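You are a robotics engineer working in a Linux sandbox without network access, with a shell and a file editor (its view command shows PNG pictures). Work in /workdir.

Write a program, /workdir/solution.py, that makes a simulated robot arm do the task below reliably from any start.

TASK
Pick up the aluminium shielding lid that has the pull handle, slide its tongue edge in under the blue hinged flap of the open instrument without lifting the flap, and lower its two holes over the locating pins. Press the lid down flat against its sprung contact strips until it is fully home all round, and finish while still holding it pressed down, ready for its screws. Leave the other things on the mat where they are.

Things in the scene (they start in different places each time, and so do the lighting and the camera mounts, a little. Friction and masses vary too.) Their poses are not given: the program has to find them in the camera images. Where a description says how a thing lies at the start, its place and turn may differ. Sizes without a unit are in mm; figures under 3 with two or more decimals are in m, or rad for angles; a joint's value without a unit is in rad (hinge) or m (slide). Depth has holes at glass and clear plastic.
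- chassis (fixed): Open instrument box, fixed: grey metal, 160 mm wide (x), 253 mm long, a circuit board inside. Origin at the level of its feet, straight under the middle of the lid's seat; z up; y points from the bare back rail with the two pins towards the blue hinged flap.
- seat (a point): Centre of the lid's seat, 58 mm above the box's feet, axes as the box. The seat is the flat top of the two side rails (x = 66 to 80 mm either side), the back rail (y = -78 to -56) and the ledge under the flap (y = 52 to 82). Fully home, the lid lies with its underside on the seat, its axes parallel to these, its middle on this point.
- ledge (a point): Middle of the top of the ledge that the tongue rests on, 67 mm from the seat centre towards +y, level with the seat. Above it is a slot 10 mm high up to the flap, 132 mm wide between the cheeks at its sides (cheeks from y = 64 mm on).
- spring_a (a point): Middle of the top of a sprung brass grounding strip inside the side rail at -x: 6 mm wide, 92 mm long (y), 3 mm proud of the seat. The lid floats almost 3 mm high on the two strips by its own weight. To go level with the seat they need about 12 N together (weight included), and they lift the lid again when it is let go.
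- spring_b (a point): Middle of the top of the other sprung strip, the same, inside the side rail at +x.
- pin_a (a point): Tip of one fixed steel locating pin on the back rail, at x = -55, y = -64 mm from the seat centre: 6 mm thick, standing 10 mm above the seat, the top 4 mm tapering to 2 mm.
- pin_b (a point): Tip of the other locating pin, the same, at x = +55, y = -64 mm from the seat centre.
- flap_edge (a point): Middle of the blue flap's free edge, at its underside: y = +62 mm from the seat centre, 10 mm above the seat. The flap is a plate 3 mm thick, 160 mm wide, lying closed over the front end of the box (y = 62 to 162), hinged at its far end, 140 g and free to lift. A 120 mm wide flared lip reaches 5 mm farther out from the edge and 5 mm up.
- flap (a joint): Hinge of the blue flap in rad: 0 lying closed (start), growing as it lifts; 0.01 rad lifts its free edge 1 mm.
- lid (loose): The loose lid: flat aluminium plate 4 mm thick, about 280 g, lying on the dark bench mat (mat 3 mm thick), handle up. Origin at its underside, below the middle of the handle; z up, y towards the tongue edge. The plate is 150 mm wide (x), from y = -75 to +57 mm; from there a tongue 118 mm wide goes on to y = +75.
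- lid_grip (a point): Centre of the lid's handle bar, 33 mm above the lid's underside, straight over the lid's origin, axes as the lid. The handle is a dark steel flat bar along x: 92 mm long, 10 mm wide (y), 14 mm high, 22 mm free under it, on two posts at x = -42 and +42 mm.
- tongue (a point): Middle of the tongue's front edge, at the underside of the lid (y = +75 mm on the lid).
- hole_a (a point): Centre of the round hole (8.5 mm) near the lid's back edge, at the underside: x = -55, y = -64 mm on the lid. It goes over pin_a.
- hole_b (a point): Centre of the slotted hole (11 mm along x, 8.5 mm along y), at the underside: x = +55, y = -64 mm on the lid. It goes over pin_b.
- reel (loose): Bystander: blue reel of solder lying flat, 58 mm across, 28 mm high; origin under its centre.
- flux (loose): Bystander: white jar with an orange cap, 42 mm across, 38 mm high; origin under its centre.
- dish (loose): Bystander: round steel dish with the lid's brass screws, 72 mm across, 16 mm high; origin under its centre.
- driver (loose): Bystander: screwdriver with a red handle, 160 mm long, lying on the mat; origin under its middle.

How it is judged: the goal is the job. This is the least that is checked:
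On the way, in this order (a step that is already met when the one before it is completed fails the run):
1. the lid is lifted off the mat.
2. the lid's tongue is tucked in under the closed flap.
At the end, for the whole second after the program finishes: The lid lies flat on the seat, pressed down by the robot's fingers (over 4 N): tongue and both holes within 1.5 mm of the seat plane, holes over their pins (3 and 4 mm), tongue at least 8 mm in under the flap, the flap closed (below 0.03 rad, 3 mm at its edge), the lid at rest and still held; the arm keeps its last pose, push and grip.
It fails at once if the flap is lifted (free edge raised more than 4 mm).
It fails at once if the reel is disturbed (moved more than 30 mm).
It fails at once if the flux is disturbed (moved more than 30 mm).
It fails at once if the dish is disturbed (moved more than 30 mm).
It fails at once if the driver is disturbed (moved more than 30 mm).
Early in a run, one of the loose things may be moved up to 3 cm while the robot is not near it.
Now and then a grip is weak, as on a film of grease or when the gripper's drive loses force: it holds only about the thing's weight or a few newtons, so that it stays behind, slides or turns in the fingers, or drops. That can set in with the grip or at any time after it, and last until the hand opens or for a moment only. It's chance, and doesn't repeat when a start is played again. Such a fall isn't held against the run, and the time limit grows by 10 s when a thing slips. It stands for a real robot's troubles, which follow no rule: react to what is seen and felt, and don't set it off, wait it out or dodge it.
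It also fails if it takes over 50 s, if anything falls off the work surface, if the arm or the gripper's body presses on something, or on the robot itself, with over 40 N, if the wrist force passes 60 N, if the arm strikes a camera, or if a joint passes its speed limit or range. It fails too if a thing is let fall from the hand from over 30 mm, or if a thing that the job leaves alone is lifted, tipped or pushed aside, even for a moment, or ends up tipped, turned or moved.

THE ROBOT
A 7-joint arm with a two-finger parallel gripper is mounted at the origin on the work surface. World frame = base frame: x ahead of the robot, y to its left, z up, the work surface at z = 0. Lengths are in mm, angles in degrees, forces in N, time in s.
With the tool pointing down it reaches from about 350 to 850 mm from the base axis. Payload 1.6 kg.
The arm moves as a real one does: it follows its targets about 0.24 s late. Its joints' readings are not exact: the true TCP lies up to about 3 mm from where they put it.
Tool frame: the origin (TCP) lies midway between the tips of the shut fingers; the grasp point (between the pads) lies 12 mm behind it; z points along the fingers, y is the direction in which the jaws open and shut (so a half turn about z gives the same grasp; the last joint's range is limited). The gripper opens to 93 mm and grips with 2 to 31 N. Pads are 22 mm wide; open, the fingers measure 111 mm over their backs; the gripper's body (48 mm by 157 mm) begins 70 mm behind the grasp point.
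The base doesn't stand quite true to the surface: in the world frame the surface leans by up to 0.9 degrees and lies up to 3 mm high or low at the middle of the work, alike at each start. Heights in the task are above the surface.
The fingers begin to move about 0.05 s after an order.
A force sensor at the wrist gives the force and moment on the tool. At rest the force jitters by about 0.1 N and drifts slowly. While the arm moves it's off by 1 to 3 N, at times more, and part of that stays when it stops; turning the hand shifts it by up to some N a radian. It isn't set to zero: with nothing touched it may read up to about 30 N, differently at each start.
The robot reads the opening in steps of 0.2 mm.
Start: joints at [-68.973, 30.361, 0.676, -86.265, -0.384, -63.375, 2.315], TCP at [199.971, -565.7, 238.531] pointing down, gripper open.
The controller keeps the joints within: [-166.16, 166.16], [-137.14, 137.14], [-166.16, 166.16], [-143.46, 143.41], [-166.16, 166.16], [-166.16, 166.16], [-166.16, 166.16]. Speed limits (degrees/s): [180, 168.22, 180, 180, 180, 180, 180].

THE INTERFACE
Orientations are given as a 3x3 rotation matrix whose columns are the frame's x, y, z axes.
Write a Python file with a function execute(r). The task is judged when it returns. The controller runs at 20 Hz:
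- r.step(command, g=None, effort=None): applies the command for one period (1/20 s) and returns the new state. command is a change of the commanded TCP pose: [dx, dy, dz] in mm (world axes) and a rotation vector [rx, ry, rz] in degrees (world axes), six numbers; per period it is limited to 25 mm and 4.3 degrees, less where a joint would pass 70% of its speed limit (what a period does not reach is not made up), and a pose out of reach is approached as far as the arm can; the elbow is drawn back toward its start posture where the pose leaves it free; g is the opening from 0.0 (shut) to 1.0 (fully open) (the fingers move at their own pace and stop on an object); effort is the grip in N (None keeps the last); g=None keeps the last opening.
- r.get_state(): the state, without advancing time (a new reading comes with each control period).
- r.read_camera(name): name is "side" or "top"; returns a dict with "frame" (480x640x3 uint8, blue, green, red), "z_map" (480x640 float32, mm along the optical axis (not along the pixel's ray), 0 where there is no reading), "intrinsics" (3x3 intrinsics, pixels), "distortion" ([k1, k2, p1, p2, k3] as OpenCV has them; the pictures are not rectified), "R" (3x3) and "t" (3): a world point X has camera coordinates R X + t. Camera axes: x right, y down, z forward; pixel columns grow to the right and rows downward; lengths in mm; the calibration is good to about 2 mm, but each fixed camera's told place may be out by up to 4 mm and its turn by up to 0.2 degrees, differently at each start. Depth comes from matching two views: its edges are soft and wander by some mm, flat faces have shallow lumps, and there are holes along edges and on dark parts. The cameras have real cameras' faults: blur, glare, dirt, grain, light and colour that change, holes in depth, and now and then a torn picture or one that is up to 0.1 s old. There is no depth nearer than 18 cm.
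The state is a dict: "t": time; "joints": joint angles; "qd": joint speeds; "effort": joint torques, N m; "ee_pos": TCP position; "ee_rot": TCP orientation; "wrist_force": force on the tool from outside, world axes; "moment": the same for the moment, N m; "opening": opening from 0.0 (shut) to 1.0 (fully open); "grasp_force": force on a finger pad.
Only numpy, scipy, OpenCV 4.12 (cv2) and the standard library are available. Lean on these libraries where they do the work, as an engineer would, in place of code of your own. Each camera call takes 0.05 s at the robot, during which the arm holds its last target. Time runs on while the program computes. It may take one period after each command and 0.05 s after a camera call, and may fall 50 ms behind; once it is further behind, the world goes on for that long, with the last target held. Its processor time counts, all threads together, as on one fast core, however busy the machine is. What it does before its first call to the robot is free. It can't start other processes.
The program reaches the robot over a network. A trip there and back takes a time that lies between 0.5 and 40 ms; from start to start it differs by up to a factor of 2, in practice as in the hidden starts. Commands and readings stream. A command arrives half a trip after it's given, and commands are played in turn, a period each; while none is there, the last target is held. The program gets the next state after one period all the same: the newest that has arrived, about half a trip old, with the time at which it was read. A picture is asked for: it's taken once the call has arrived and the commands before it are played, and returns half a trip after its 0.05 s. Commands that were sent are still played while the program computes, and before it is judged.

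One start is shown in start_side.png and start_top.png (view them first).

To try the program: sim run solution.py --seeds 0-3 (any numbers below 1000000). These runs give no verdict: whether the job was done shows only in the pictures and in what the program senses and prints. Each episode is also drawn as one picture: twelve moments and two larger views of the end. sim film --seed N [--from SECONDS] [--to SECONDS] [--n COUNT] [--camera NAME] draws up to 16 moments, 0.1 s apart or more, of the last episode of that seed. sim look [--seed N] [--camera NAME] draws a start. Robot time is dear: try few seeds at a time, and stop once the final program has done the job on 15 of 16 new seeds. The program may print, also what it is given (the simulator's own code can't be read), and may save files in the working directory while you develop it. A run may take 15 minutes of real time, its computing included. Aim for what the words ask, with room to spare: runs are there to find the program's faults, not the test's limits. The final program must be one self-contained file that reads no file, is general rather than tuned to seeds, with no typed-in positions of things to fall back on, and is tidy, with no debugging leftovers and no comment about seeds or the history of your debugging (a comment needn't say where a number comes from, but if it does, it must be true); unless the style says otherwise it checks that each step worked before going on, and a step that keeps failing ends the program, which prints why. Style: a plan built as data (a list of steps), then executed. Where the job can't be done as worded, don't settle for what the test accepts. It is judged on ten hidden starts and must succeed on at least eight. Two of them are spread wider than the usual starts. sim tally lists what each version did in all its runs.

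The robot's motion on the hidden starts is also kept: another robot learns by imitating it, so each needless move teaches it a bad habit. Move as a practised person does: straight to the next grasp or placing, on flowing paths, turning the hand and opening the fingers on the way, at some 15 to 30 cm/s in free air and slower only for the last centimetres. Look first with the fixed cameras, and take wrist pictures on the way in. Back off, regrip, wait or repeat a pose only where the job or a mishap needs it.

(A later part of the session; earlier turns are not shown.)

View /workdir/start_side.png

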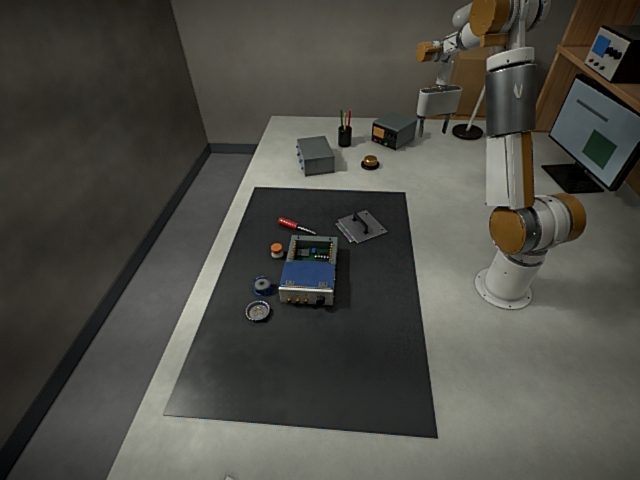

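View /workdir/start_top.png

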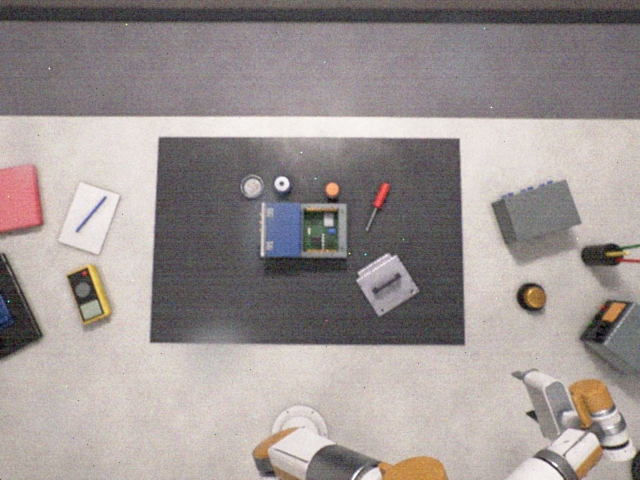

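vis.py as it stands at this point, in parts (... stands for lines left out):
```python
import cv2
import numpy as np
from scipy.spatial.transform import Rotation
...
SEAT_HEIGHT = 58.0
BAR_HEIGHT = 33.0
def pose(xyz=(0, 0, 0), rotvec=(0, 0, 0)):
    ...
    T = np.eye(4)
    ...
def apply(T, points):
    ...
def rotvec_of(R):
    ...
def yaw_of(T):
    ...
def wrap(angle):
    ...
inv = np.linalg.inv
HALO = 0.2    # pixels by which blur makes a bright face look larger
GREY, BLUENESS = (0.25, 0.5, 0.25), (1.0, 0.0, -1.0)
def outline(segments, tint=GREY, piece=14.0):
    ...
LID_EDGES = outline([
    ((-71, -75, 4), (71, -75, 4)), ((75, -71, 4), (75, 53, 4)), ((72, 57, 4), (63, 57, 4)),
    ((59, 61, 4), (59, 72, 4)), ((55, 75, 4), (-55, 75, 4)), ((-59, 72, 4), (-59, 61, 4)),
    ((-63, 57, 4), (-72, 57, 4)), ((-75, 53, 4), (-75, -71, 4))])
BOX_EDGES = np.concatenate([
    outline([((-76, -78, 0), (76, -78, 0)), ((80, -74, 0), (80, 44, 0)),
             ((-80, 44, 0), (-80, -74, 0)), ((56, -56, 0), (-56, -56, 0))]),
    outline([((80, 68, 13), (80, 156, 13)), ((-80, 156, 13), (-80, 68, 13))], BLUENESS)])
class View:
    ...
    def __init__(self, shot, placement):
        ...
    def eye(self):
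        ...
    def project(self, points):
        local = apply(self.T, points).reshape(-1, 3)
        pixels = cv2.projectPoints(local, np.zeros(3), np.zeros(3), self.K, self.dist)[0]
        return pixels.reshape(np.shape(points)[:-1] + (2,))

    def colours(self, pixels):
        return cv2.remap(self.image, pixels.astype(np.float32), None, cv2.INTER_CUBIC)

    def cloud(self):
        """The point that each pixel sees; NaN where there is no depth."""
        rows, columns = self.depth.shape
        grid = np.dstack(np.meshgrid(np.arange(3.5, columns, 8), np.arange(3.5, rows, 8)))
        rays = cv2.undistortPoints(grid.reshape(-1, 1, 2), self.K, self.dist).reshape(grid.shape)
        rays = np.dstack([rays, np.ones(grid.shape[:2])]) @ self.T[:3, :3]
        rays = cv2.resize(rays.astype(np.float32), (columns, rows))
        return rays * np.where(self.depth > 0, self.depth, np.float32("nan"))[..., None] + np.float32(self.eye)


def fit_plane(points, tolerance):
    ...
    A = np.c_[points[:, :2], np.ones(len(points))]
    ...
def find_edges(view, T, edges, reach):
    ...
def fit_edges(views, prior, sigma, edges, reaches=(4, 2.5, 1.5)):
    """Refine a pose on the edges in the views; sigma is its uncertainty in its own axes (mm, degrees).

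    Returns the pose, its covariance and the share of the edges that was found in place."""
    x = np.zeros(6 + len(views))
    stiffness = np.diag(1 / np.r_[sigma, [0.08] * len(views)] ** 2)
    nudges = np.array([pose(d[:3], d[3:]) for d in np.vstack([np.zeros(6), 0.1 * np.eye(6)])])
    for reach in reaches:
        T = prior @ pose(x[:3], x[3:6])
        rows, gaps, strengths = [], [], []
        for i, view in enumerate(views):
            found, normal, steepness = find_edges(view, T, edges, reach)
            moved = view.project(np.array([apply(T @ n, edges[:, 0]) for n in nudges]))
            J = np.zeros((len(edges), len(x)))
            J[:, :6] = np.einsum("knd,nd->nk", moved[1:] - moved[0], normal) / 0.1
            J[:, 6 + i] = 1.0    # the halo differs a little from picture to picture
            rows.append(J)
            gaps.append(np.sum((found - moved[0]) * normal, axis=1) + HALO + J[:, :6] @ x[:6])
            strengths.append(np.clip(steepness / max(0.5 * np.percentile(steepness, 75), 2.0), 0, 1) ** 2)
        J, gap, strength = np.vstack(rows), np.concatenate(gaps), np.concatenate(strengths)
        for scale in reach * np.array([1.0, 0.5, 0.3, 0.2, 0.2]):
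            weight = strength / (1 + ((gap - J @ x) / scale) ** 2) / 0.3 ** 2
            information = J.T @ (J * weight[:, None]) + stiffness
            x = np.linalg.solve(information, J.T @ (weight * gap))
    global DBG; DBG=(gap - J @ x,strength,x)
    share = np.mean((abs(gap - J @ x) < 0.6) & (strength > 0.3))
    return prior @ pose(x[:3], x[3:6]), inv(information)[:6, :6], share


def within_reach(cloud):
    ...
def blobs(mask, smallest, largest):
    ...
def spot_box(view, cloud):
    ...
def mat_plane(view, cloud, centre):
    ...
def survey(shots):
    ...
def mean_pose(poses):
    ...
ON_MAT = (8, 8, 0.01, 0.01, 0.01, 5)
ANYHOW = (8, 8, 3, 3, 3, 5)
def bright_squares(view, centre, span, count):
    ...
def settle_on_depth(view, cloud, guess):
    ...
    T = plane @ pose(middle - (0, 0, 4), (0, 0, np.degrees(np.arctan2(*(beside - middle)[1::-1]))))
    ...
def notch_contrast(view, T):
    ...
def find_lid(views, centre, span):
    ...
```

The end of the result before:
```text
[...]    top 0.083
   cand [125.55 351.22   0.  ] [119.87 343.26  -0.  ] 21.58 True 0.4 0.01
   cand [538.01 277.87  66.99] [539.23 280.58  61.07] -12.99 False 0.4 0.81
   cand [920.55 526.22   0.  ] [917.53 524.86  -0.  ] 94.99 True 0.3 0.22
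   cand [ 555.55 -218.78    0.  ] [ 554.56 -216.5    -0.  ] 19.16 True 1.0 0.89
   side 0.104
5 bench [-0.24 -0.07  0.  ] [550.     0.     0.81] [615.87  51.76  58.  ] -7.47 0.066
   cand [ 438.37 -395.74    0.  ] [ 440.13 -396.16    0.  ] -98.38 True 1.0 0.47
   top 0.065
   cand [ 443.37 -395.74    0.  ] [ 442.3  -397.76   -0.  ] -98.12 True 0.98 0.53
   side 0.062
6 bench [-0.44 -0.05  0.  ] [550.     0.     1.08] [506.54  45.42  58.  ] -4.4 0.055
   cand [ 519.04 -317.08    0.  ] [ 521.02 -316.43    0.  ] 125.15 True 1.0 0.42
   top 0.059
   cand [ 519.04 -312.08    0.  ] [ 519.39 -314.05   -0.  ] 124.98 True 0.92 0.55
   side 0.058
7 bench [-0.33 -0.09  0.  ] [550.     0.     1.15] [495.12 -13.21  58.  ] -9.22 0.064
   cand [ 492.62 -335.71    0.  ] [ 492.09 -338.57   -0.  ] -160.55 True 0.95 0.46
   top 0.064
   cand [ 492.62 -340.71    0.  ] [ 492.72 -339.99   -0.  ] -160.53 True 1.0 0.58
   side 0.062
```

```bash
cd /workdir; sed -i "/print('   cand'/d" vis.py; cat > exp1_tail.py <<'E'

import pickle
DOWN = np.diag([1.,-1,-1,1])
def to_pose(q):
    return pose(q[:3],(q[3],q[4],0))@pose(rotvec=(0,0,q[5]))@DOWN
def to_q(T,near):
    U=T@DOWN; z=U[:3,2]; ax=np.cross([0,0,1],z); n=np.linalg.norm(ax)
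    tilt=ax/max(n,1e-9)*np.degrees(np.arctan2(n,z[2]))
    y=yaw_of(pose(rotvec=-tilt)@U)
    return np.r_[T[:3,3],tilt[:2],near+wrap(y-near)]
def execute(r):
    s=r.get_state(); log=[]; pics=[]
    def act():
        T=np.eye(4);T[:3,:3]=s['ee_rot'];T[:3,3]=s['ee_pos'];return T
    q=to_q(act(),0)
    def send(q2,tag,g=None):
        nonlocal q,s
        s=r.step(np.r_[q2[:3]-q[:3],rotvec_of(to_pose(q2)@inv(to_pose(q)))],g,31);q=q2
        log.append(dict(s,q=q,qa=to_q(act(),q[5]),tag=tag))
    def go(T,dur,tag,g=None,near=None):
        q0=q.copy();q1=to_q(T,q[5] if near is None else near)
        n=int(max(dur,abs(q1[5]-q0[5])*1.57/80)*20)
        for i in range(1,n+1): send(q0+(q1-q0)*(1-np.cos(np.pi*i/n))/2,tag,g)
    def wait(n,tag,g=None):
        for i in range(n): send(q,tag,g)
    def snap(tag):
        pics.append((tag,act(),{c:r.read_camera(c) for c in('side','top')}))
    shots={c:r.read_camera(c) for c in('top','side')}
    B,pl,seat=survey(shots)
    L=find_lid([View(shots[c],pl[c]) for c in shots],seat[:3,3],550)
    G=pose((0,0,19))@DOWN
    go(B@L@pose((0,0,70))@G,2.2,'over',.5,near=-25)
    wait(10,'w');snap('over')
    go(B@L@G,.8,'down');wait(10,'w');print('cmd',q,'act',log[-1]['qa'],s['joints'])
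    wait(16,'close',0.);snap('grip')
    go(B@L@pose((0,0,100))@G,1,'lift')
    def tongue(y,z,a=7): return B@seat@pose((0,y,z),(-a,0,0))@pose((0,-75,0))@G
    go(tongue(-40,35),1.5,'carry',near=0);wait(14,'w');snap('A')
    go(tongue(45,14),.8,'B');wait(14,'w');snap('B')
    go(tongue(45,14,0)@pose((0,0,-6)),.5,'C');wait(10,'w')
    f0=s['wrist_force'].copy()
    for i in range(100):
        send(q+[0,0,-.3,0,0,0],'touch')
        if s['wrist_force'][2]-f0[2]>5:break
    wait(14,'w');snap('C')
    pickle.dump(dict(log=log,pics=pics,shots=shots,B=B,pl=pl,seat=seat,L=L),open('data/e1_%d.pkl'%round(yaw_of(L)/10),'wb'))
E
cat vis.py exp1_tail.py > exp1.py; sim run exp1.py --seeds 1,3 || sim run exp1.py --seeds 1; ls data pics
```

```text
seed 1: ran (19.09 s, 0.41 s of it while the program computed)
  peaks (forces smoothed over 0.04 s; joint_speed as a share of its limit): {'wrist_N': 6.6, 'joint_speed': 0.45}
  printed:
    cmd [ 5.50444883e+02 -2.87722981e+02  1.75929334e+01 -1.92039636e-01
      5.92287981e-02  1.50015984e+02] act [ 5.50241068e+02 -2.87756399e+02  1.84265972e+01 -2.11287061e-01
      5.19712548e-02  1.50036014e+02] [ -39.59553695   45.81765758   21.43258818  -98.52900432  -24.27266698
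      -40.25651765 -155.3509755 ]
seed 3: ran (15.76 s, 0.48 s of it while the program computed)
  peaks (forces smoothed over 0.04 s; joint_speed as a share of its limit): {'wrist_N': 6.18, 'joint_speed': 0.17}
  printed:
    cmd [ 5.06351340e+02 -2.42132168e+02  2.38127683e+01 -4.90712015e-01
     -4.14357048e-02 -3.80911435e+01] act [ 5.05983082e+02 -2.42037848e+02  2.46067506e+01 -5.02950296e-01
     -4.56360400e-02 -3.80896452e+01] [ -24.0897844    42.93146895    1.32455253 -103.42233721   -2.44457
      -33.43829138   17.00535682]
seed 1 drawn, picture: /workdir/pics/film_10_1.png
seed 3 drawn, picture: /workdir/pics/film_10_3.png
2 run
data:
e1_-4.pkl
e1_15.pkl
s0.pkl
s1.pkl
s2.pkl
s3.pkl
s4.pkl
s5.pkl
s6.pkl
s7.pkl

pics:
film_10_1.png
film_10_3.png
```

View /workdir/pics/film_10_1.png

```bash
cd /workdir; cat > plot.py <<'E'
import numpy as np,cv2
def plot(t,panels,name,tags=None,W=1800,H=220):
    out=[]
    for title,Y in panels:
        Y=np.array(Y,float).reshape(len(t),-1); im=np.full((H,W,3),255,np.uint8)
        lo,hi=np.nanmin(Y),np.nanmax(Y); hi=max(hi,lo+1e-3)
        X=60+(t-t[0])/(t[-1]-t[0])*(W-70); f=lambda y:H-10-(y-lo)/(hi-lo)*(H-25)
        st=10**np.floor(np.log10((hi-lo)/2)); st*=2 if (hi-lo)/st>10 else 1
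        for v in np.arange(np.ceil(lo/st)*st,hi,st):
            cv2.line(im,(60,int(f(v))),(W,int(f(v))),(225,)*3);cv2.putText(im,'%g'%round(v,3),(2,int(f(v))+4),0,.4,(0,0,0))
        if tags:
            for i in range(len(t)):
                if i==0 or tags[i]!=tags[i-1]: cv2.line(im,(int(X[i]),0),(int(X[i]),H),(190,)*3);cv2.putText(im,'%s %.1f'%(tags[i],t[i]),(int(X[i]),H-2),0,.35,(0,0,0))
        for k in range(Y.shape[1]): cv2.polylines(im,[np.int32(np.c_[X,f(Y[:,k])])],False,[(0,0,255),(0,160,0),(255,0,0),(0,0,0),(200,0,200),(0,170,200),(99,99,99)][k],1,cv2.LINE_AA)
        cv2.putText(im,title,(70,12),0,.5,(0,0,0)); out.append(im)
    cv2.imwrite(name,np.vstack(out))
E
cat > a1.py <<'E'
from vis import *
from plot import plot
import pickle
np.set_printoptions(precision=2,suppress=True,linewidth=200)
ims=[]
for n in('15','-4'):
    d=pickle.load(open(f'data/e1_{n}.pkl','rb'));L=d['log']
    g=lambda k:np.array([l[k] for l in L])
    t=g('t')
    plot(t,[('F',g('wrist_force')-g('wrist_force')[0]),('M',g('moment')-g('moment')[0]),('err',np.clip(g('qa')-g('q'),-3,3)),('joints',g('joints')),('open,gf',np.c_[g('opening')*93,g('grasp_force')])],f'p{n}.png',list(g('tag')))
    for l in L[-40:]:print(l['tag'],round(l['t'],2),l['q'][2].round(2),l['qa'][2].round(2),l['wrist_force'],l['moment'])
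    # lag model
    q,qa=g('q')[:,1],g('qa')[:,1]
    from scipy.optimize import nnls
    A=np.array([q[20-k:len(q)-k] for k in range(20)]).T
    print(nnls(A,qa[20:]))
    print([round(l['opening']*93,1) for l in L if l['tag']=='close'],[round(l['grasp_force'],1) for l in L if l['tag']=='close'])
    row=[];row2=[]
    for tag,T,sh in d['pics']:
        for c,rw in(('side',row),('top',row2)):
            v=View(sh[c],np.eye(4));u=v.project(T[:3,3][None])[0].astype(int)
            rw.append(cv2.resize(sh[c]['frame'][u[1]-50:u[1]+50,u[0]-50:u[0]+50],None,fx=4,fy=4,interpolation=cv2.INTER_CUBIC))
    ims+=[np.hstack(row),np.hstack(row2)]
cv2.imwrite('v.png',np.vstack(ims))
E
python3 a1.py
```

View /workdir/v.png

View /workdir/p15.png

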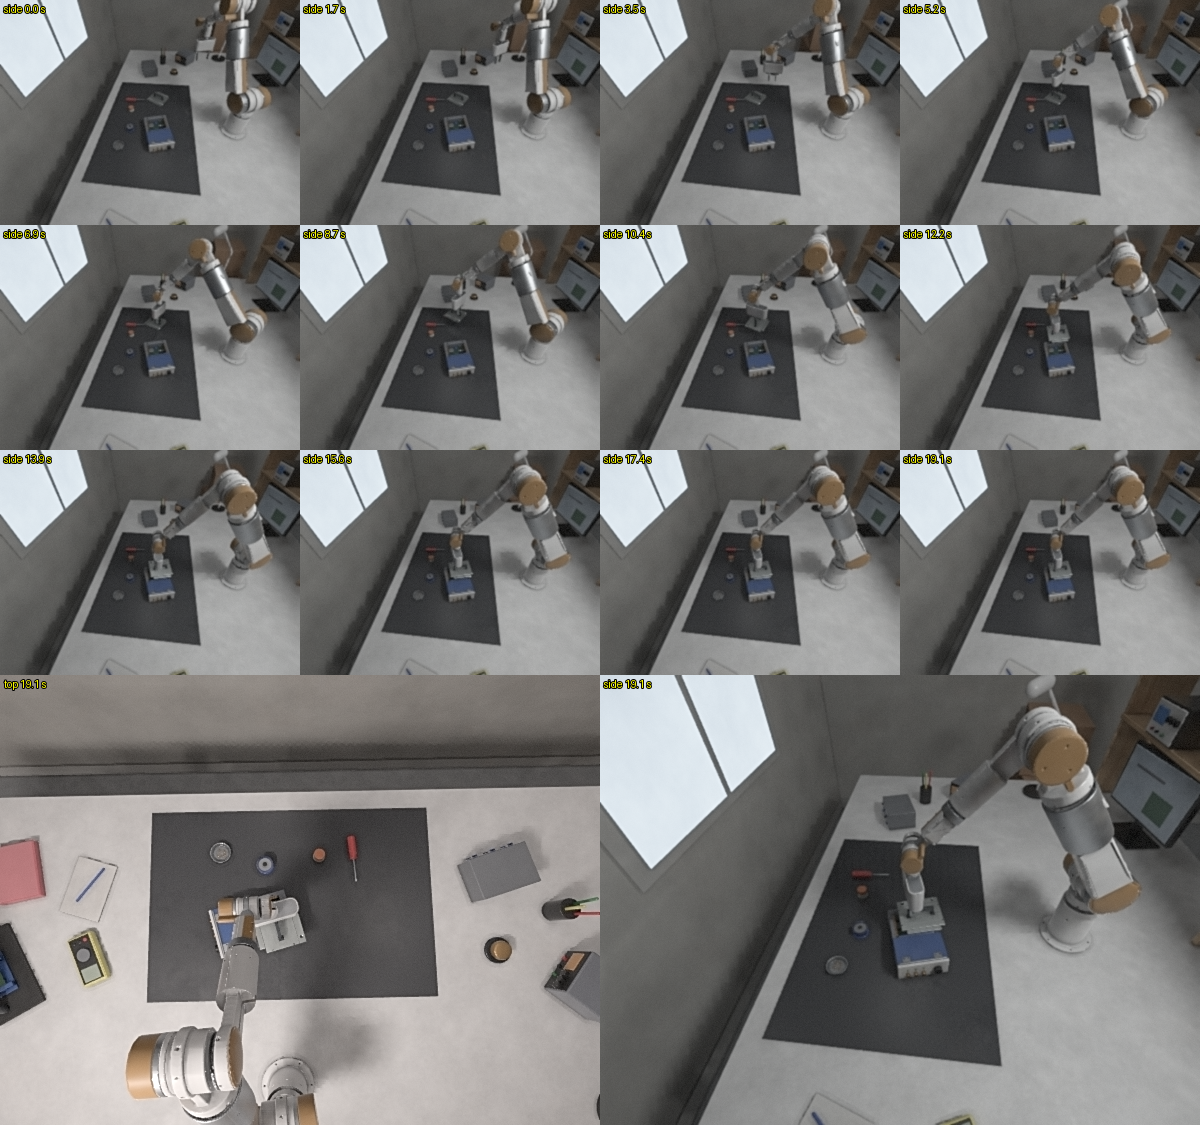

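```text
touch 15.7 88.83 90.4 [ 1.59 -1.26 -5.61] [ 0.02 -0.05 -0.01]
touch 15.75 88.53 90.09 [ 1.53 -0.75 -5.63] [ 0.02 -0.06 -0.02]
touch 15.8 88.23 89.79 [ 1.71 -0.93 -5.59] [ 0.02 -0.06 -0.02]
touch 15.85 87.93 89.49 [ 1.6  -0.9  -5.22] [ 0.02 -0.05  0.  ]
touch 15.9 87.63 89.19 [ 1.65 -0.97 -5.49] [ 0.02 -0.05 -0.02]
touch 15.95 87.33 88.88 [ 1.6  -1.04 -5.28] [ 0.02 -0.05 -0.01]
touch 16.0 87.03 88.58 [ 1.62 -1.19 -5.36] [ 0.03 -0.05 -0.01]
touch 16.05 86.73 88.28 [ 1.48 -1.01 -5.41] [ 0.02 -0.04 -0.01]
touch 16.1 86.43 87.97 [ 1.46 -1.13 -5.32] [ 0.02 -0.05 -0.01]
touch 16.15 86.13 87.67 [ 1.62 -0.94 -5.25] [ 0.03 -0.04 -0.01]
touch 16.2 85.83 87.37 [ 1.28 -0.92 -5.28] [ 0.02 -0.06 -0.02]
touch 16.25 85.53 87.07 [ 1.52 -0.93 -5.41] [ 0.02 -0.05 -0.02]
touch 16.3 85.23 86.77 [ 1.56 -0.74 -5.28] [ 0.03 -0.05 -0.02]
touch 16.35 84.93 86.47 [ 1.45 -1.04 -5.25] [ 0.03 -0.05 -0.01]
touch 16.4 84.63 86.16 [ 1.66 -0.99 -5.26] [ 0.02 -0.05 -0.02]
touch 16.45 84.33 85.87 [ 1.66 -0.94 -5.28] [ 0.02 -0.06 -0.01]
touch 16.5 84.03 85.56 [ 1.53 -1.07 -5.29] [ 0.02 -0.06 -0.01]
touch 16.55 83.73 85.26 [ 1.42 -0.88 -5.37] [ 0.02 -0.05 -0.01]
touch 16.6 83.43 84.96 [ 1.58 -0.96 -5.4 ] [ 0.02 -0.05 -0.01]
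touch 16.65 83.13 84.66 [ 1.63 -0.94 -5.15] [ 0.02 -0.05 -0.02]
touch 16.7 82.83 84.36 [ 1.49 -0.89 -5.21] [ 0.03 -0.05 -0.01]
touch 16.75 82.53 84.09 [ 1.41 -0.69 -4.07] [ 0.   -0.03 -0.02]
touch 16.8 82.23 83.86 [ 1.48 -0.63 -3.38] [-0.    0.05 -0.04]
touch 16.85 81.93 83.67 [ 1.37 -0.47 -2.5 ] [-0.02  0.1  -0.05]
touch 16.9 81.63 83.47 [ 1.46 -0.29 -1.51] [-0.02  0.17 -0.06]
touch 16.95 81.33 83.27 [ 1.1  -0.18 -0.23] [-0.04  0.22 -0.08]
w 17.0 81.33 83.04 [1.16 0.2  0.78] [-0.04  0.28 -0.09]
w 17.05 81.33 82.81 [1.13 0.39 1.75] [-0.06  0.34 -0.1 ]
w 17.1 81.33 82.59 [1.07 0.76 2.73] [-0.07  0.39 -0.11]
w 17.15 81.33 82.41 [1.36 0.76 3.42] [-0.12  0.4  -0.1 ]
w 17.2 81.33 82.27 [1.33 0.67 3.34] [-0.11  0.37 -0.09]
w 17.25 81.33 82.19 [1.3  0.73 3.64] [-0.11  0.39 -0.1 ]
w 17.3 81.33 82.14 [1.11 0.87 3.84] [-0.13  0.4  -0.1 ]
w 17.35 81.33 82.08 [1.51 0.52 2.81] [-0.12  0.32 -0.08]
w 17.4 81.33 82.02 [1.48 0.7  3.43] [-0.09  0.33 -0.09]
w 17.45 81.33 81.97 [1.43 0.89 3.74] [-0.1   0.35 -0.09]
w 17.5 81.33 81.93 [1.53 0.85 3.63] [-0.09  0.36 -0.09]
w 17.55 81.33 81.89 [1.49 0.86 3.76] [-0.09  0.36 -0.1 ]
w 17.6 81.33 81.85 [1.51 0.84 4.05] [-0.09  0.36 -0.1 ]
w 17.65 81.33 81.81 [1.43 0.87 4.07] [-0.11  0.37 -0.1 ]
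(array([0.  , 0.  , 0.  , 0.  , 0.54, 0.38, 0.  , 0.  , 0.  , 0.  , 0.  , 0.02, 0.06, 0.  , 0.  , 0.  , 0.  , 0.  , 0.  , 0.  ]), 6.055463221309189)
[46.4, 43.0, 32.2, 18.8, 9.9, 9.9, 9.9, 9.9, 9.9, 9.9, 9.9, 9.9, 9.9, 9.9, 9.9, 9.9] [0.0, 0.0, 0.0, 0.0, 31.0, 31.0, 31.0, 31.0, 31.0, 31.0, 31.0, 31.0, 31.0, 31.0, 31.0, 31.0]
touch 12.38 94.57 96.08 [ 1.31  0.15 -2.81] [0.01 0.03 0.  ]
touch 12.43 94.27 95.79 [ 1.53 -0.09 -2.86] [ 0.    0.05 -0.  ]
touch 12.47 93.97 95.5 [ 1.36 -0.1  -2.87] [ 0.02  0.04 -0.01]
touch 12.53 93.67 95.2 [ 1.34 -0.07 -2.75] [0.02 0.05 0.  ]
touch 12.57 93.37 94.9 [ 1.53  0.13 -2.83] [ 0.01  0.05 -0.  ]
touch 12.62 93.07 94.6 [ 1.44 -0.15 -2.94] [0.01 0.05 0.  ]
touch 12.68 92.77 94.3 [ 1.59  0.2  -2.89] [0.02 0.04 0.01]
touch 12.72 92.47 94.0 [ 1.57  0.27 -2.84] [0.   0.04 0.  ]
touch 12.78 92.17 93.7 [ 1.57 -0.   -2.92] [0.   0.04 0.  ]
touch 12.82 91.87 93.4 [ 1.42  0.   -2.86] [ 0.02  0.04 -0.  ]
touch 12.88 91.57 93.1 [ 1.41  0.13 -2.81] [ 0.01  0.04 -0.  ]
touch 12.93 91.27 92.8 [ 1.58  0.15 -3.1 ] [0.02 0.04 0.01]
touch 12.97 90.97 92.51 [ 1.61  0.23 -2.89] [0.02 0.05 0.  ]
touch 13.03 90.67 92.21 [ 1.67  0.09 -2.82] [0.01 0.05 0.  ]
touch 13.07 90.37 91.9 [ 1.36 -0.1  -2.87] [0.01 0.05 0.  ]
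touch 13.12 90.07 91.61 [ 1.26 -0.07 -2.75] [0.02 0.04 0.01]
touch 13.18 89.77 91.31 [ 1.58  0.13 -2.9 ] [0.01 0.04 0.01]
touch 13.22 89.47 91.01 [ 1.31  0.1  -2.8 ] [ 0.01  0.04 -0.01]
touch 13.28 89.17 90.71 [ 1.21 -0.34 -2.86] [ 0.01  0.05 -0.  ]
touch 13.32 88.87 90.41 [ 1.34  0.12 -2.66] [0.01 0.04 0.01]
touch 13.38 88.57 90.13 [ 1.44  0.03 -1.51] [-0.01  0.03 -0.  ]
touch 13.43 88.27 89.92 [ 0.93  0.14 -0.81] [-0.03  0.01  0.01]
touch 13.47 87.97 89.74 [ 1.04  0.11 -0.24] [-0.04  0.   -0.01]
touch 13.53 87.67 89.56 [0.94 0.15 0.32] [-0.07 -0.01 -0.01]
touch 13.57 87.37 89.36 [0.48 0.41 1.15] [-0.08 -0.03 -0.  ]
touch 13.62 87.07 89.14 [0.66 0.35 2.38] [-0.06 -0.07 -0.  ]
w 13.68 87.07 88.92 [0.36 0.63 3.42] [-0.07 -0.07 -0.  ]
w 13.72 87.07 88.67 [0.07 0.9  4.45] [-0.07 -0.08  0.01]
w 13.78 87.07 88.42 [0.32 0.78 5.04] [-0.05 -0.18  0.01]
w 13.82 87.07 88.21 [0.27 0.76 5.77] [-0.06 -0.14  0.02]
w 13.88 87.07 88.04 [0.15 0.96 5.78] [-0.05 -0.17  0.02]
w 13.93 87.07 87.95 [0.16 1.24 6.07] [-0.06 -0.16  0.02]
w 13.97 87.07 87.9 [0.15 1.13 5.43] [-0.06 -0.17  0.02]
w 14.03 87.07 87.87 [0.14 1.04 5.87] [-0.06 -0.18  0.03]
w 14.07 87.07 87.85 [0.09 1.13 5.85] [-0.06 -0.17  0.02]
w 14.12 87.07 87.85 [0.22 1.18 5.93] [-0.06 -0.16  0.  ]
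w 14.18 87.07 87.84 [0.23 1.04 5.97] [-0.06 -0.16  0.02]
w 14.22 87.07 87.83 [0.24 1.07 5.98] [-0.06 -0.16  0.01]
w 14.28 87.07 87.83 [0.11 1.18 5.95] [-0.06 -0.15  0.02]
w 14.32 87.07 87.83 [0.05 1.14 5.96] [-0.07 -0.15  0.  ]
(array([0.  , 0.  , 0.  , 0.21, 0.39, 0.  , 0.31, 0.07, 0.  , 0.  , 0.  , 0.  , 0.  , 0.  , 0.  , 0.02, 0.02, 0.  , 0.  , 0.  ]), 5.486731160168547)
[46.4, 43.0, 32.2, 18.8, 9.9, 9.9, 9.9, 9.9, 9.9, 9.9, 9.9, 9.9, 9.9, 9.9, 9.9, 9.9] [0.0, 0.0, 0.0, 0.3, 30.9, 30.8, 30.8, 30.8, 30.8, 30.8, 30.8, 30.8, 30.8, 30.8, 30.8, 30.8]
```

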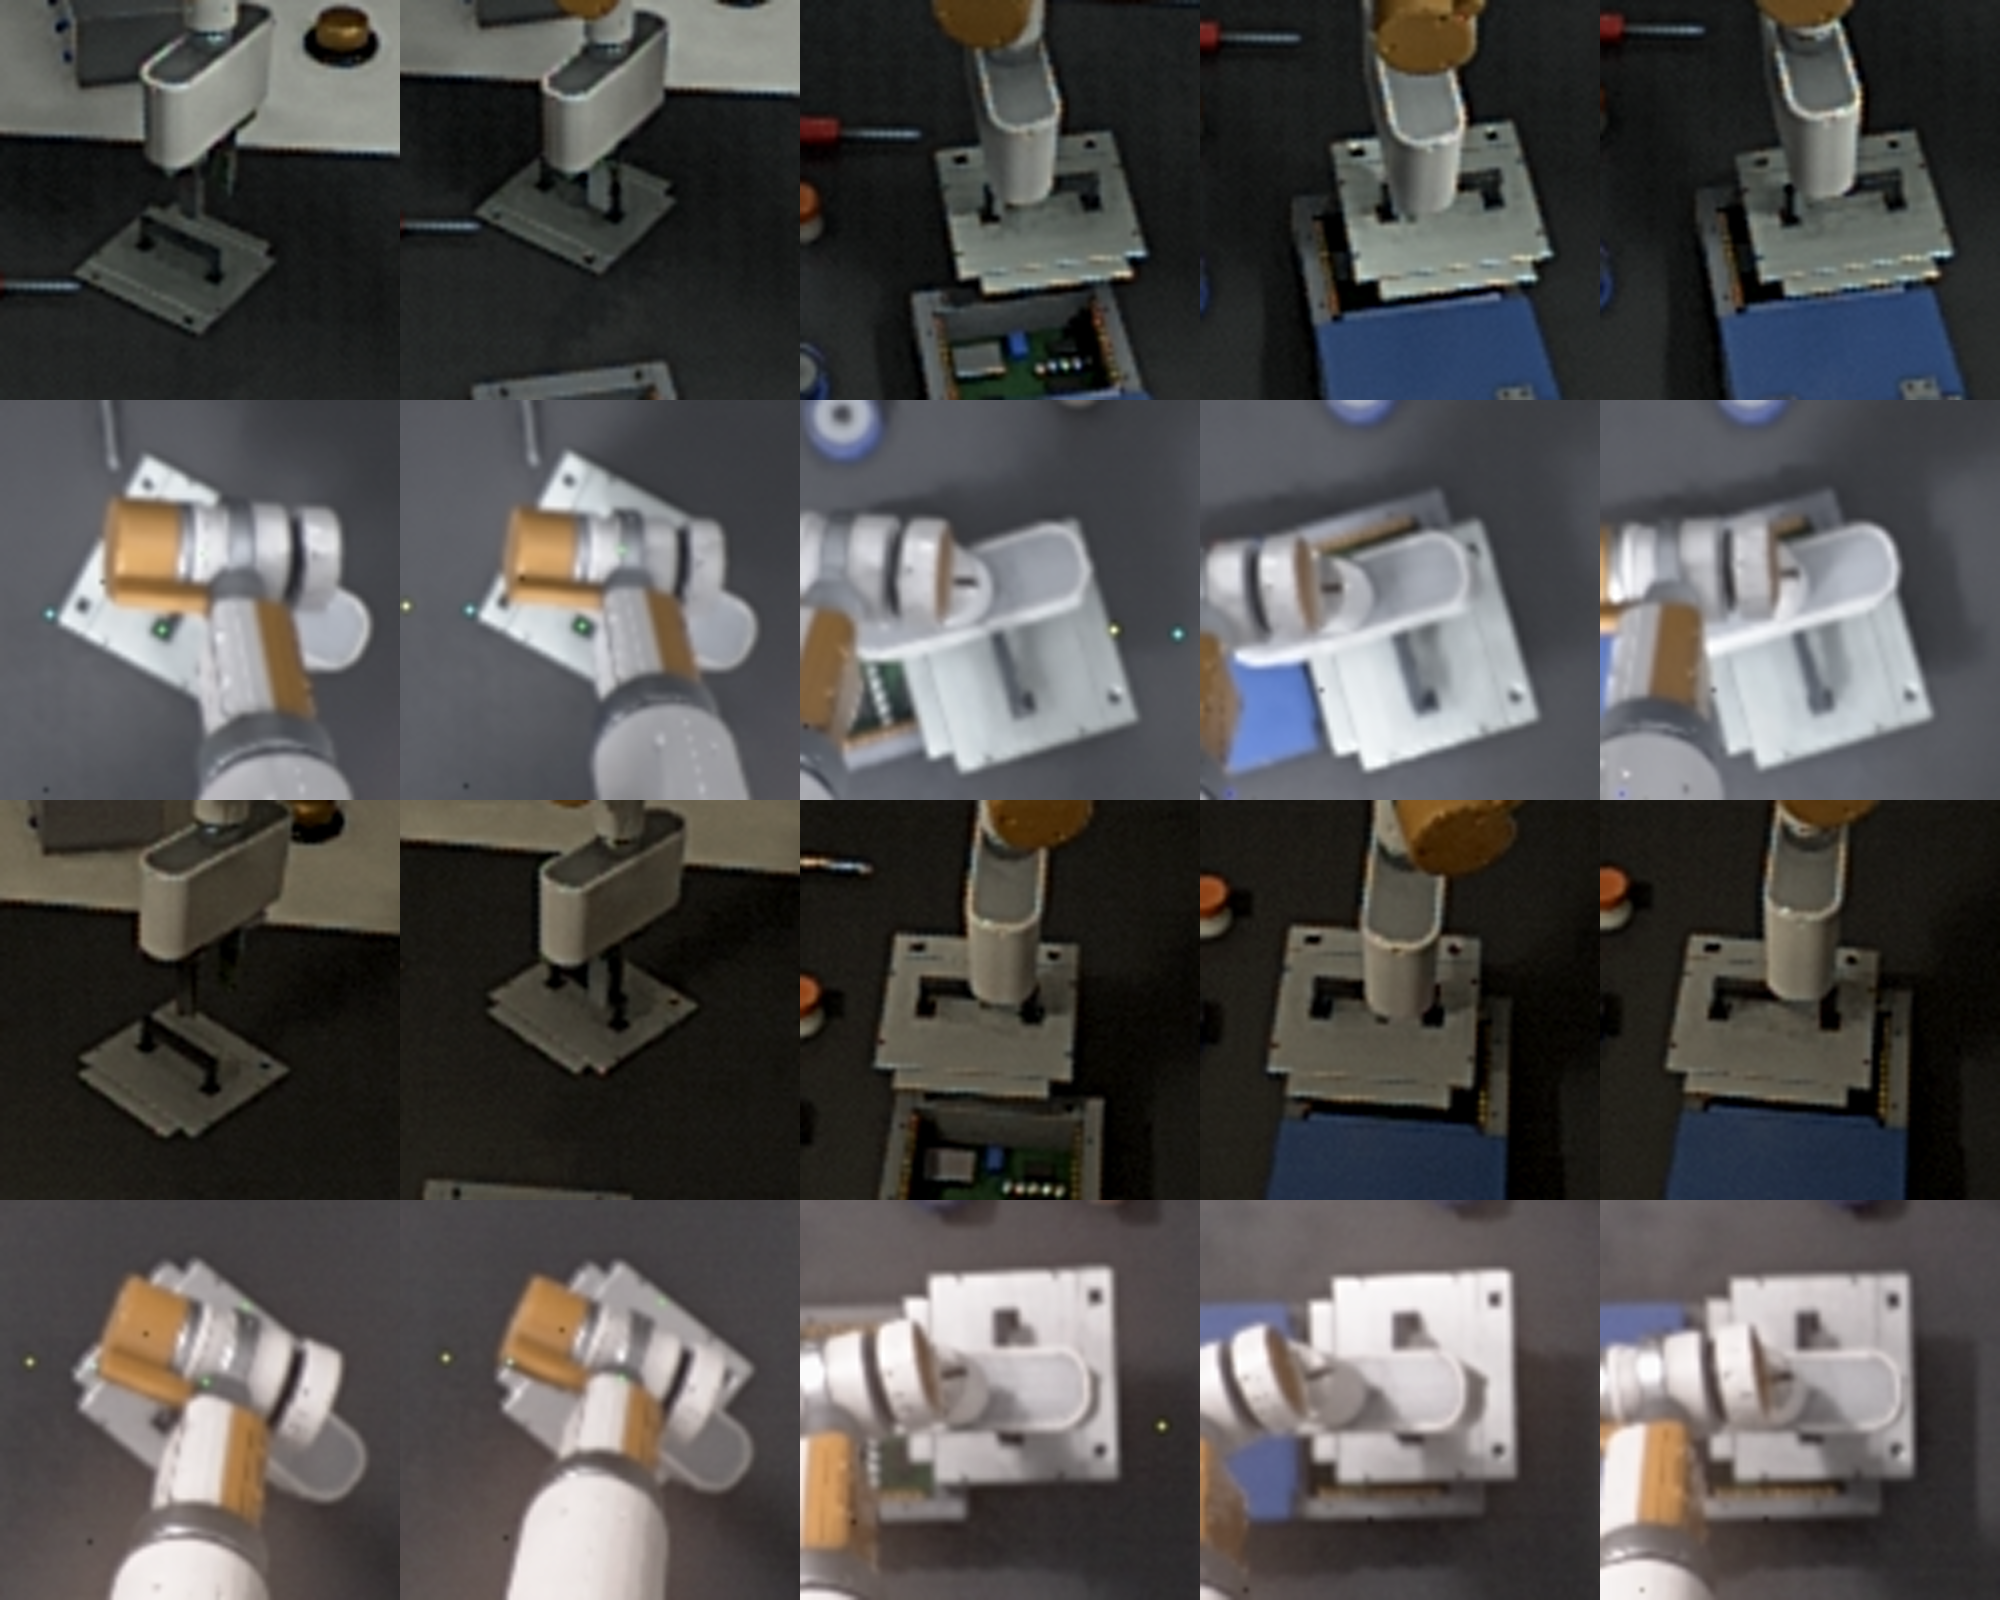

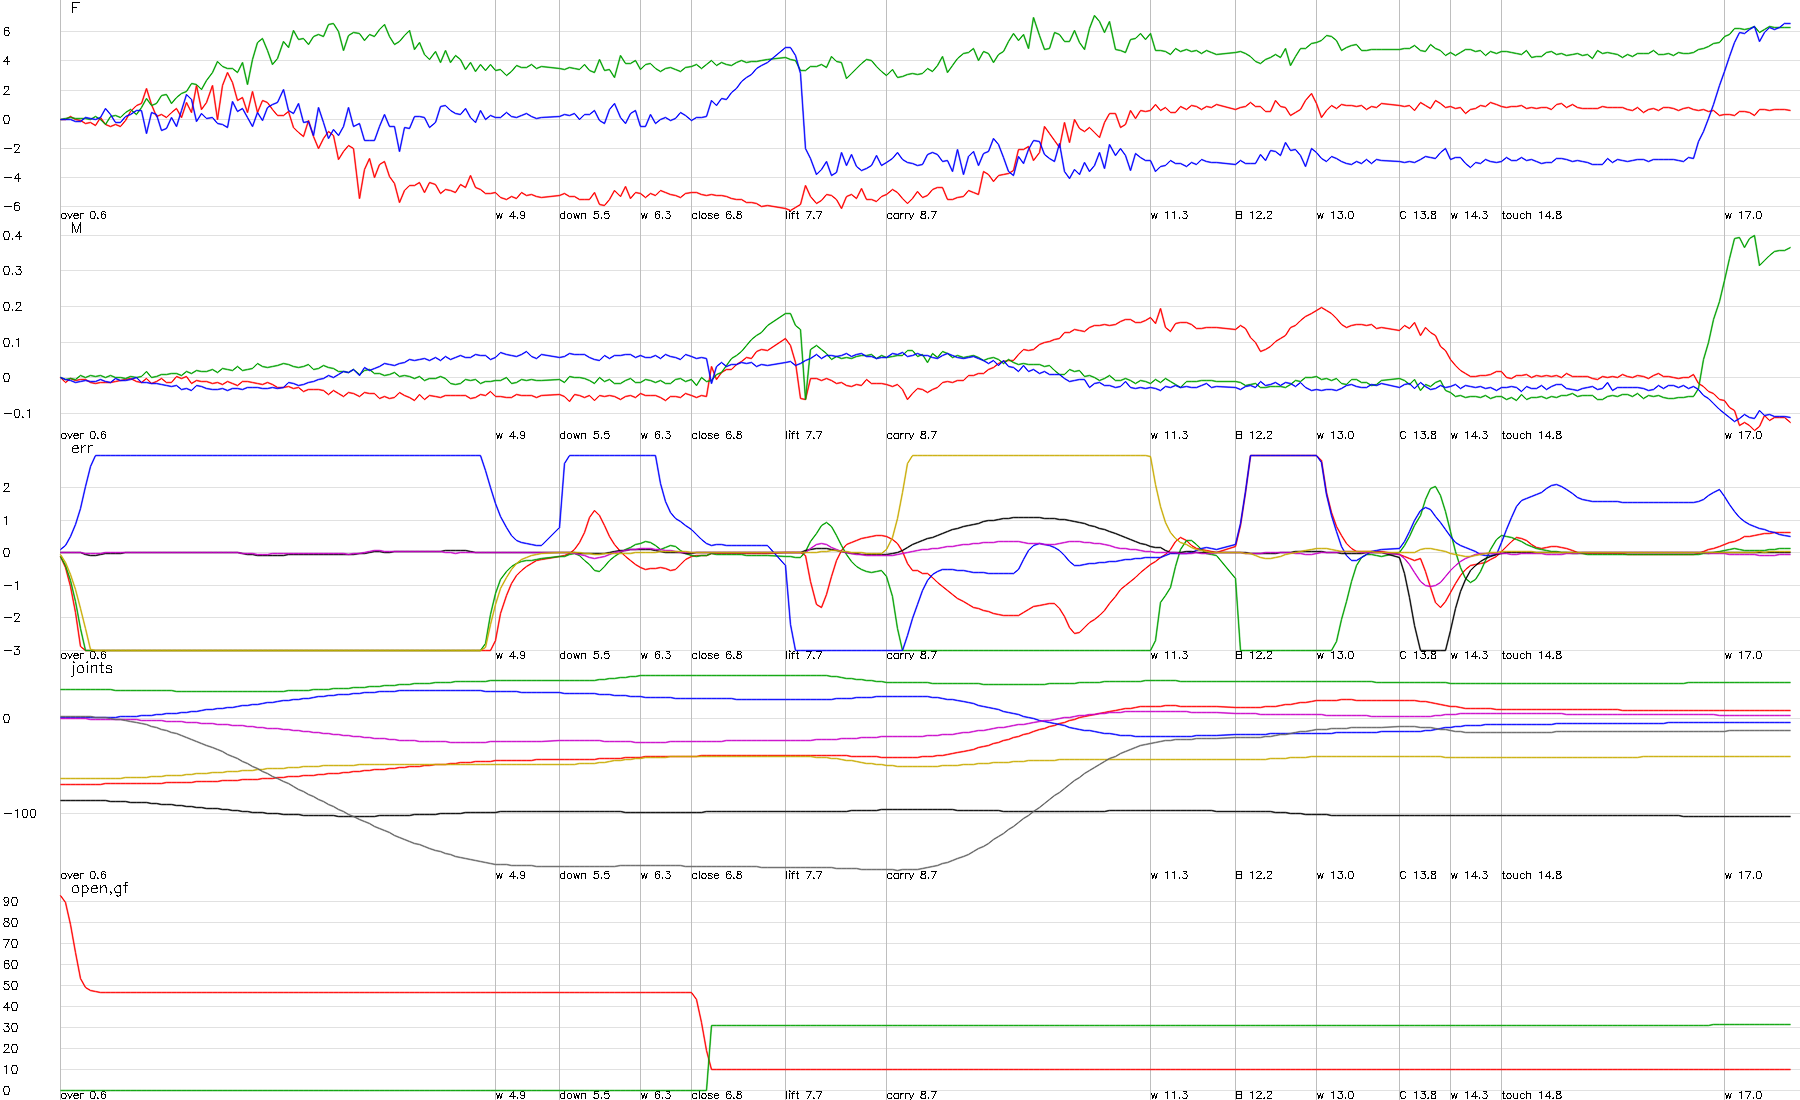

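```bash
cd /workdir; python3 - <<'E'
s=open('vis.py').read()
s=s.replace('''    def cloud(self):''','''    def unhidden(self, points):
        """Which of the points have nothing standing well in front of them."""
        around = self.project(points)[:, None] + [(0, 0), (2, 2), (2, -2), (-2, 2), (-2, -2)]
        depth = cv2.remap(self.depth, around.astype(np.float32), None, cv2.INTER_NEAREST)
        in_front = (depth > 0) & (depth < apply(self.T, points)[:, 2:] - 45)
        return ~in_front.any(axis=1) & (depth > 0).any(axis=1)

    def cloud(self):''')
s=s.replace("rows, gaps, strengths = [], [], []","rows, gaps, strengths, shown = [], [], [], []")
s=s.replace('''            rows.append(J)
''','''            shown.append(view.unhidden(apply(T, edges[:, 0])))
            steepness = steepness * shown[-1]
            rows.append(J)
''')
s=s.replace("np.percentile(steepness, 75)","np.percentile(steepness, 80)")
s=s.replace("share = np.mean((abs(gap - J @ x) < 0.6) & (strength > 0.3))","share = np.sum((abs(gap - J @ x) < 0.6) & (strength > 0.3)) / max(np.sum(shown), 0.4 * len(gap))")
open('vis.py','w').write(s)
E
cat > a2.py <<'E'
import vis
from vis import *
import pickle,time
np.set_printoptions(precision=2,suppress=True,linewidth=200)
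DOWN = np.diag([1.,-1,-1,1]);G=pose((0,0,19))@DOWN
for n in('15','-4'):
    d=pickle.load(open(f'data/e1_{n}.pkl','rb'));B,pl,seat,L=[d[k] for k in('B','pl','seat','L')]
    for tag,T,sh in d['pics']:
        V=[View(sh[c],pl[c]) for c in('top','side')]
        if tag in('over','grip'):
            for v in V:
                L2=find_lid([v],L[:3,3],50)
                print(tag,None if L2 is None else ((inv(L)@L2)[:3,3],rotvec_of(inv(L)@L2)))
            if L2 is not None: off=(inv(L)@L2)[0,3]
        else:
            P=inv(B)@T@inv(G)@pose((off,0,0))
            t=time.process_time()
            X,C,share=fit_edges(V,P,(6,6,4,2,2,2),LID_EDGES)
            D=inv(P)@X
            print(tag,D[:3,3],rotvec_of(D),np.sqrt(np.diag(C)),round(share,2),vis.DBG[2][6:],round(time.process_time()-t,3), (inv(seat)@X)[:3,3],rotvec_of(inv(seat)@X))
            if tag=='B': print(vis.DBG[0].round(1),vis.DBG[1].round(1))
E
python3 a2.py
```

```text
over (array([-25.18,  -2.69,  -0.  ]), array([-0.  , -0.  , -0.04]))
over (array([-23.48,  -2.25,  -0.  ]), array([-0.  ,  0.  , -0.27]))
grip (array([-25.62,  -1.84,  -0.  ]), array([-0.  ,  0.  ,  0.03]))
grip (array([-23.54,  -1.38,  -0.  ]), array([ -0.  ,  -0.  , -90.63]))
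A [-7.41  5.28 -0.41] [-0.34 -0.49  0.05] [0.21 0.28 0.54 0.41 0.54 0.23] 0.98 [-0.04  0.1 ] 0.009 [ -30.96 -109.35   43.18] [-7.34 -0.5   0.09]
B [-7.46  5.1   0.21] [-0.03 -0.69 -0.06] [0.2  0.21 0.49 0.45 0.52 0.19] 0.98 [-0.09  0.1 ] 0.008 [-31.   -24.49  22.81] [-7.04 -0.7  -0.02]
[ 0.1  0.   0.1 -0.  -0.1 -0.1 -0.   0.  -0.1 -0.1  0.   0.2 -0.8 -1.2 -1.2 -1.2 -1.1 -1.   1.5 -0.2  0.5  0.3  0.3  0.2  0.  -0.1  0.  -0.1 -0.1 -0.2 -0.2 -0.3 -0.1 -0.2  0.  -0.2 -0.  -0.1  0.
  0.  -0.2 -0.3 -0.4  1.1  1.5  1.4 -1.   0.1  0.   0.1  0.1  0.2 -0.2  0.   0.1 -0.  -0.   0.1  0.1  0.   0.   0.1 -0.1  0.  -0.1  0.   0.  -0.1  0.2  0.4  0.1  0.2  0.2  0.2  0.2  0.1  0.1  0.2
  0.1  0.2] [1.  1.  1.  1.  1.  1.  1.  1.  1.  1.  0.9 0.  0.  0.  0.  0.  0.  0.  0.  0.  0.  0.  0.  0.  1.  1.  1.  1.  1.  1.  1.  1.  1.  1.  1.  1.  1.  1.  1.  1.  1.  1.  0.2 0.  0.  0.  0.  0.  1.
 1.  0.8 0.9 0.5 0.9 1.  1.  1.  1.  1.  1.  1.  1.  1.  1.  1.  1.  1.  1.  1.  1.  1.  1.  0.9 1.  1.  1.  1.  0.7 1.  1. ]
C [-7.88  4.38  0.7 ] [-0.96  0.4  -0.07] [0.21 0.31 0.56 0.4  0.53 0.24] 1.0 [-0.04  0.09] 0.009 [-30.74 -25.64   7.95] [-0.99  0.33 -0.05]
over (array([21.52,  7.26,  0.  ]), array([ 0.  , -0.  ,  0.01]))
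over (array([21.22,  6.54,  0.  ]), array([-0.  ,  0.  , -0.01]))
grip (array([21.74, -0.34,  0.  ]), array([ 0.  , -0.  , -0.03]))
grip (array([21.63, -0.27,  0.  ]), array([-0.  ,  0.  ,  0.46]))
A [-0.61 -1.88 -1.14] [-0.8   0.6  -0.01] [0.17 0.24 0.51 0.44 0.56 0.18] 1.0 [0.   0.14] 0.008 [  20.88 -116.9    43.3 ] [-7.81  0.6  -0.08]
B [-0.49 -1.97 -1.45] [-0.9   0.12  0.05] [0.17 0.2  0.44 0.4  0.5  0.17] 1.0 [-0.05  0.1 ] 0.008 [ 21.14 -32.01  22.09] [-7.9   0.11 -0.  ]
[-0.1 -0.   0.   0.1  0.1  0.  -0.  -0.1 -0.1 -0.  -0.2 -0.2  0.2 -0.1 -0.3 -0.2 -0.2 -0.  -0.3 -0.2 -0.1 -0.1 -0.   0.1 -0.5  0.3  0.3 -0.1  0.1 -0.1 -0.   0.2  0.2  0.  -0.1  0.1  0.1  0.2  0.1
  0.1 -0.  -0.1 -0.5  0.1  0.1  0.8  0.2 -0.2 -0.   0.1  0.3  0.4  0.4  0.4  0.3  0.3  0.4  0.2  0.3  0.1  0.3  0.1 -0.1 -0.2  0.  -0.1 -0.   0.2 -0.1  0.1 -0.1  0.1 -0.2 -0.   0.1  0.3 -0.1 -0.2
  0.   0.1] [1.  1.  1.  1.  1.  1.  1.  1.  1.  1.  1.  1.  1.  1.  1.  1.  1.  1.  1.  1.  1.  1.  1.  0.  0.  0.  0.  0.  1.  1.  1.  1.  1.  1.  1.  1.  0.9 0.3 0.8 1.  1.  1.  0.  0.  0.  0.  0.  1.  1.
 1.  1.  1.  1.  1.  1.  1.  1.  0.9 1.  1.  1.  1.  1.  1.  1.  1.  1.  1.  1.  1.  1.  1.  1.  1.  1.  1.  1.  1.  1.  1. ]
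C [-0.06 -2.19 -1.34] [-1.64 -0.91 -0.26] [0.17 0.24 0.47 0.39 0.53 0.18] 0.99 [0.01 0.12] 0.008 [ 22.43 -31.97   7.47] [-1.64 -1.04 -0.24]
```

```bash
cd /workdir; cat > a3.py <<'E'
from vis import *
import pickle
np.set_printoptions(precision=2,suppress=True,linewidth=200)
for s in range(8):
    d=pickle.load(open(f'data/s{s}.pkl','rb'))
    for c in('top','side'):
        F=np.array([cv2.blur(x['frame'][...,1],(3,3)) for x in d[c]],float);m=np.median(F,0)
        print(s,c,abs(F-m).mean(2).max(1), [round((x['z_map']==0).mean(),3) for x in d[c]])
    o=[]
    for i in range(6):
        B,pl,seat=survey({c:d[c][i] for c in('top','side')}); o.append(np.r_[seat[:3,3][:2],yaw_of(seat),rotvec_of(B)[:2],apply(B,[550,0,0])[2]])
    print('  sd',np.std(o,0))
E
python3 a3.py
```

```text
0 top [0.17 0.16 0.13 0.17 0.15 0.16] [np.float64(0.039), np.float64(0.04), np.float64(0.04), np.float64(0.04), np.float64(0.039), np.float64(0.039)]
0 side [0.29 0.25 0.2  0.23 0.22 0.21] [np.float64(0.087), np.float64(0.084), np.float64(0.086), np.float64(0.086), np.float64(0.086), np.float64(0.087)]
  sd [0.02 0.07 0.02 0.01 0.01 0.1 ]
1 top [0.21 0.22 0.18 0.17 0.18 0.21] [np.float64(0.076), np.float64(0.065), np.float64(0.064), np.float64(0.07), np.float64(0.068), np.float64(0.065)]
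1 side [2.44 0.68 1.22 3.03 1.22 0.67] [np.float64(0.097), np.float64(0.099), np.float64(0.099), np.float64(0.094), np.float64(0.1), np.float64(0.105)]
  sd [0.02 0.07 0.01 0.01 0.01 0.1 ]
2 top [2.11 2.59 3.81 2.34 2.08 3.68] [np.float64(0.044), np.float64(0.045), np.float64(0.043), np.float64(0.043), np.float64(0.043), np.float64(0.046)]
2 side [0.41 0.46 0.34 0.23 0.35 0.41] [np.float64(0.091), np.float64(0.093), np.float64(0.092), np.float64(0.093), np.float64(0.09), np.float64(0.094)]
  sd [0.03 0.04 0.01 0.02 0.01 0.08]
3 top [0.6  0.62 0.7  0.74 0.56 0.7 ] [np.float64(0.041), np.float64(0.041), np.float64(0.04), np.float64(0.039), np.float64(0.04), np.float64(0.041)]
3 side [0.52 0.41 0.44 0.43 0.43 0.47] [np.float64(0.107), np.float64(0.104), np.float64(0.107), np.float64(0.103), np.float64(0.105), np.float64(0.105)]
  sd [0.02 0.05 0.01 0.02 0.02 0.07]
4 top [11.77  7.1   2.33  2.82  5.98  8.34] [np.float64(0.045), np.float64(0.045), np.float64(0.045), np.float64(0.044), np.float64(0.045), np.float64(0.045)]
4 side [3.07 2.54 2.13 2.27 3.36 3.06] [np.float64(0.126), np.float64(0.131), np.float64(0.128), np.float64(0.13), np.float64(0.128), np.float64(0.134)]
  sd [0.03 0.03 0.03 0.01 0.01 0.05]
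5 top [0.24 0.14 0.13 0.11 0.26 0.26] [np.float64(0.079), np.float64(0.071), np.float64(0.071), np.float64(0.069), np.float64(0.062), np.float64(0.073)]
5 side [1.21 0.98 1.22 1.25 1.   1.43] [np.float64(0.08), np.float64(0.079), np.float64(0.081), np.float64(0.084), np.float64(0.081), np.float64(0.079)]
  sd [0.02 0.05 0.02 0.01 0.02 0.08]
6 top [3.81 7.03 3.83 3.76 4.7  8.22] [np.float64(0.038), np.float64(0.038), np.float64(0.037), np.float64(0.038), np.float64(0.038), np.float64(0.038)]
6 side [ 2.5  10.33  4.39  2.49  9.8  16.04] [np.float64(0.088), np.float64(0.08), np.float64(0.085), np.float64(0.082), np.float64(0.088), np.float64(0.077)]
  sd [0.06 0.07 0.02 0.01 0.02 0.06]
7 top [0.62 0.26 0.89 0.75 0.22 0.78] [np.float64(0.042), np.float64(0.042), np.float64(0.043), np.float64(0.043), np.float64(0.042), np.float64(0.042)]
7 side [0.84 1.32 3.08 1.35 0.86 2.51] [np.float64(0.076), np.float64(0.072), np.float64(0.075), np.float64(0.074), np.float64(0.075), np.float64(0.072)]
  sd [0.01 0.07 0.01 0.01 0.01 0.09]
```

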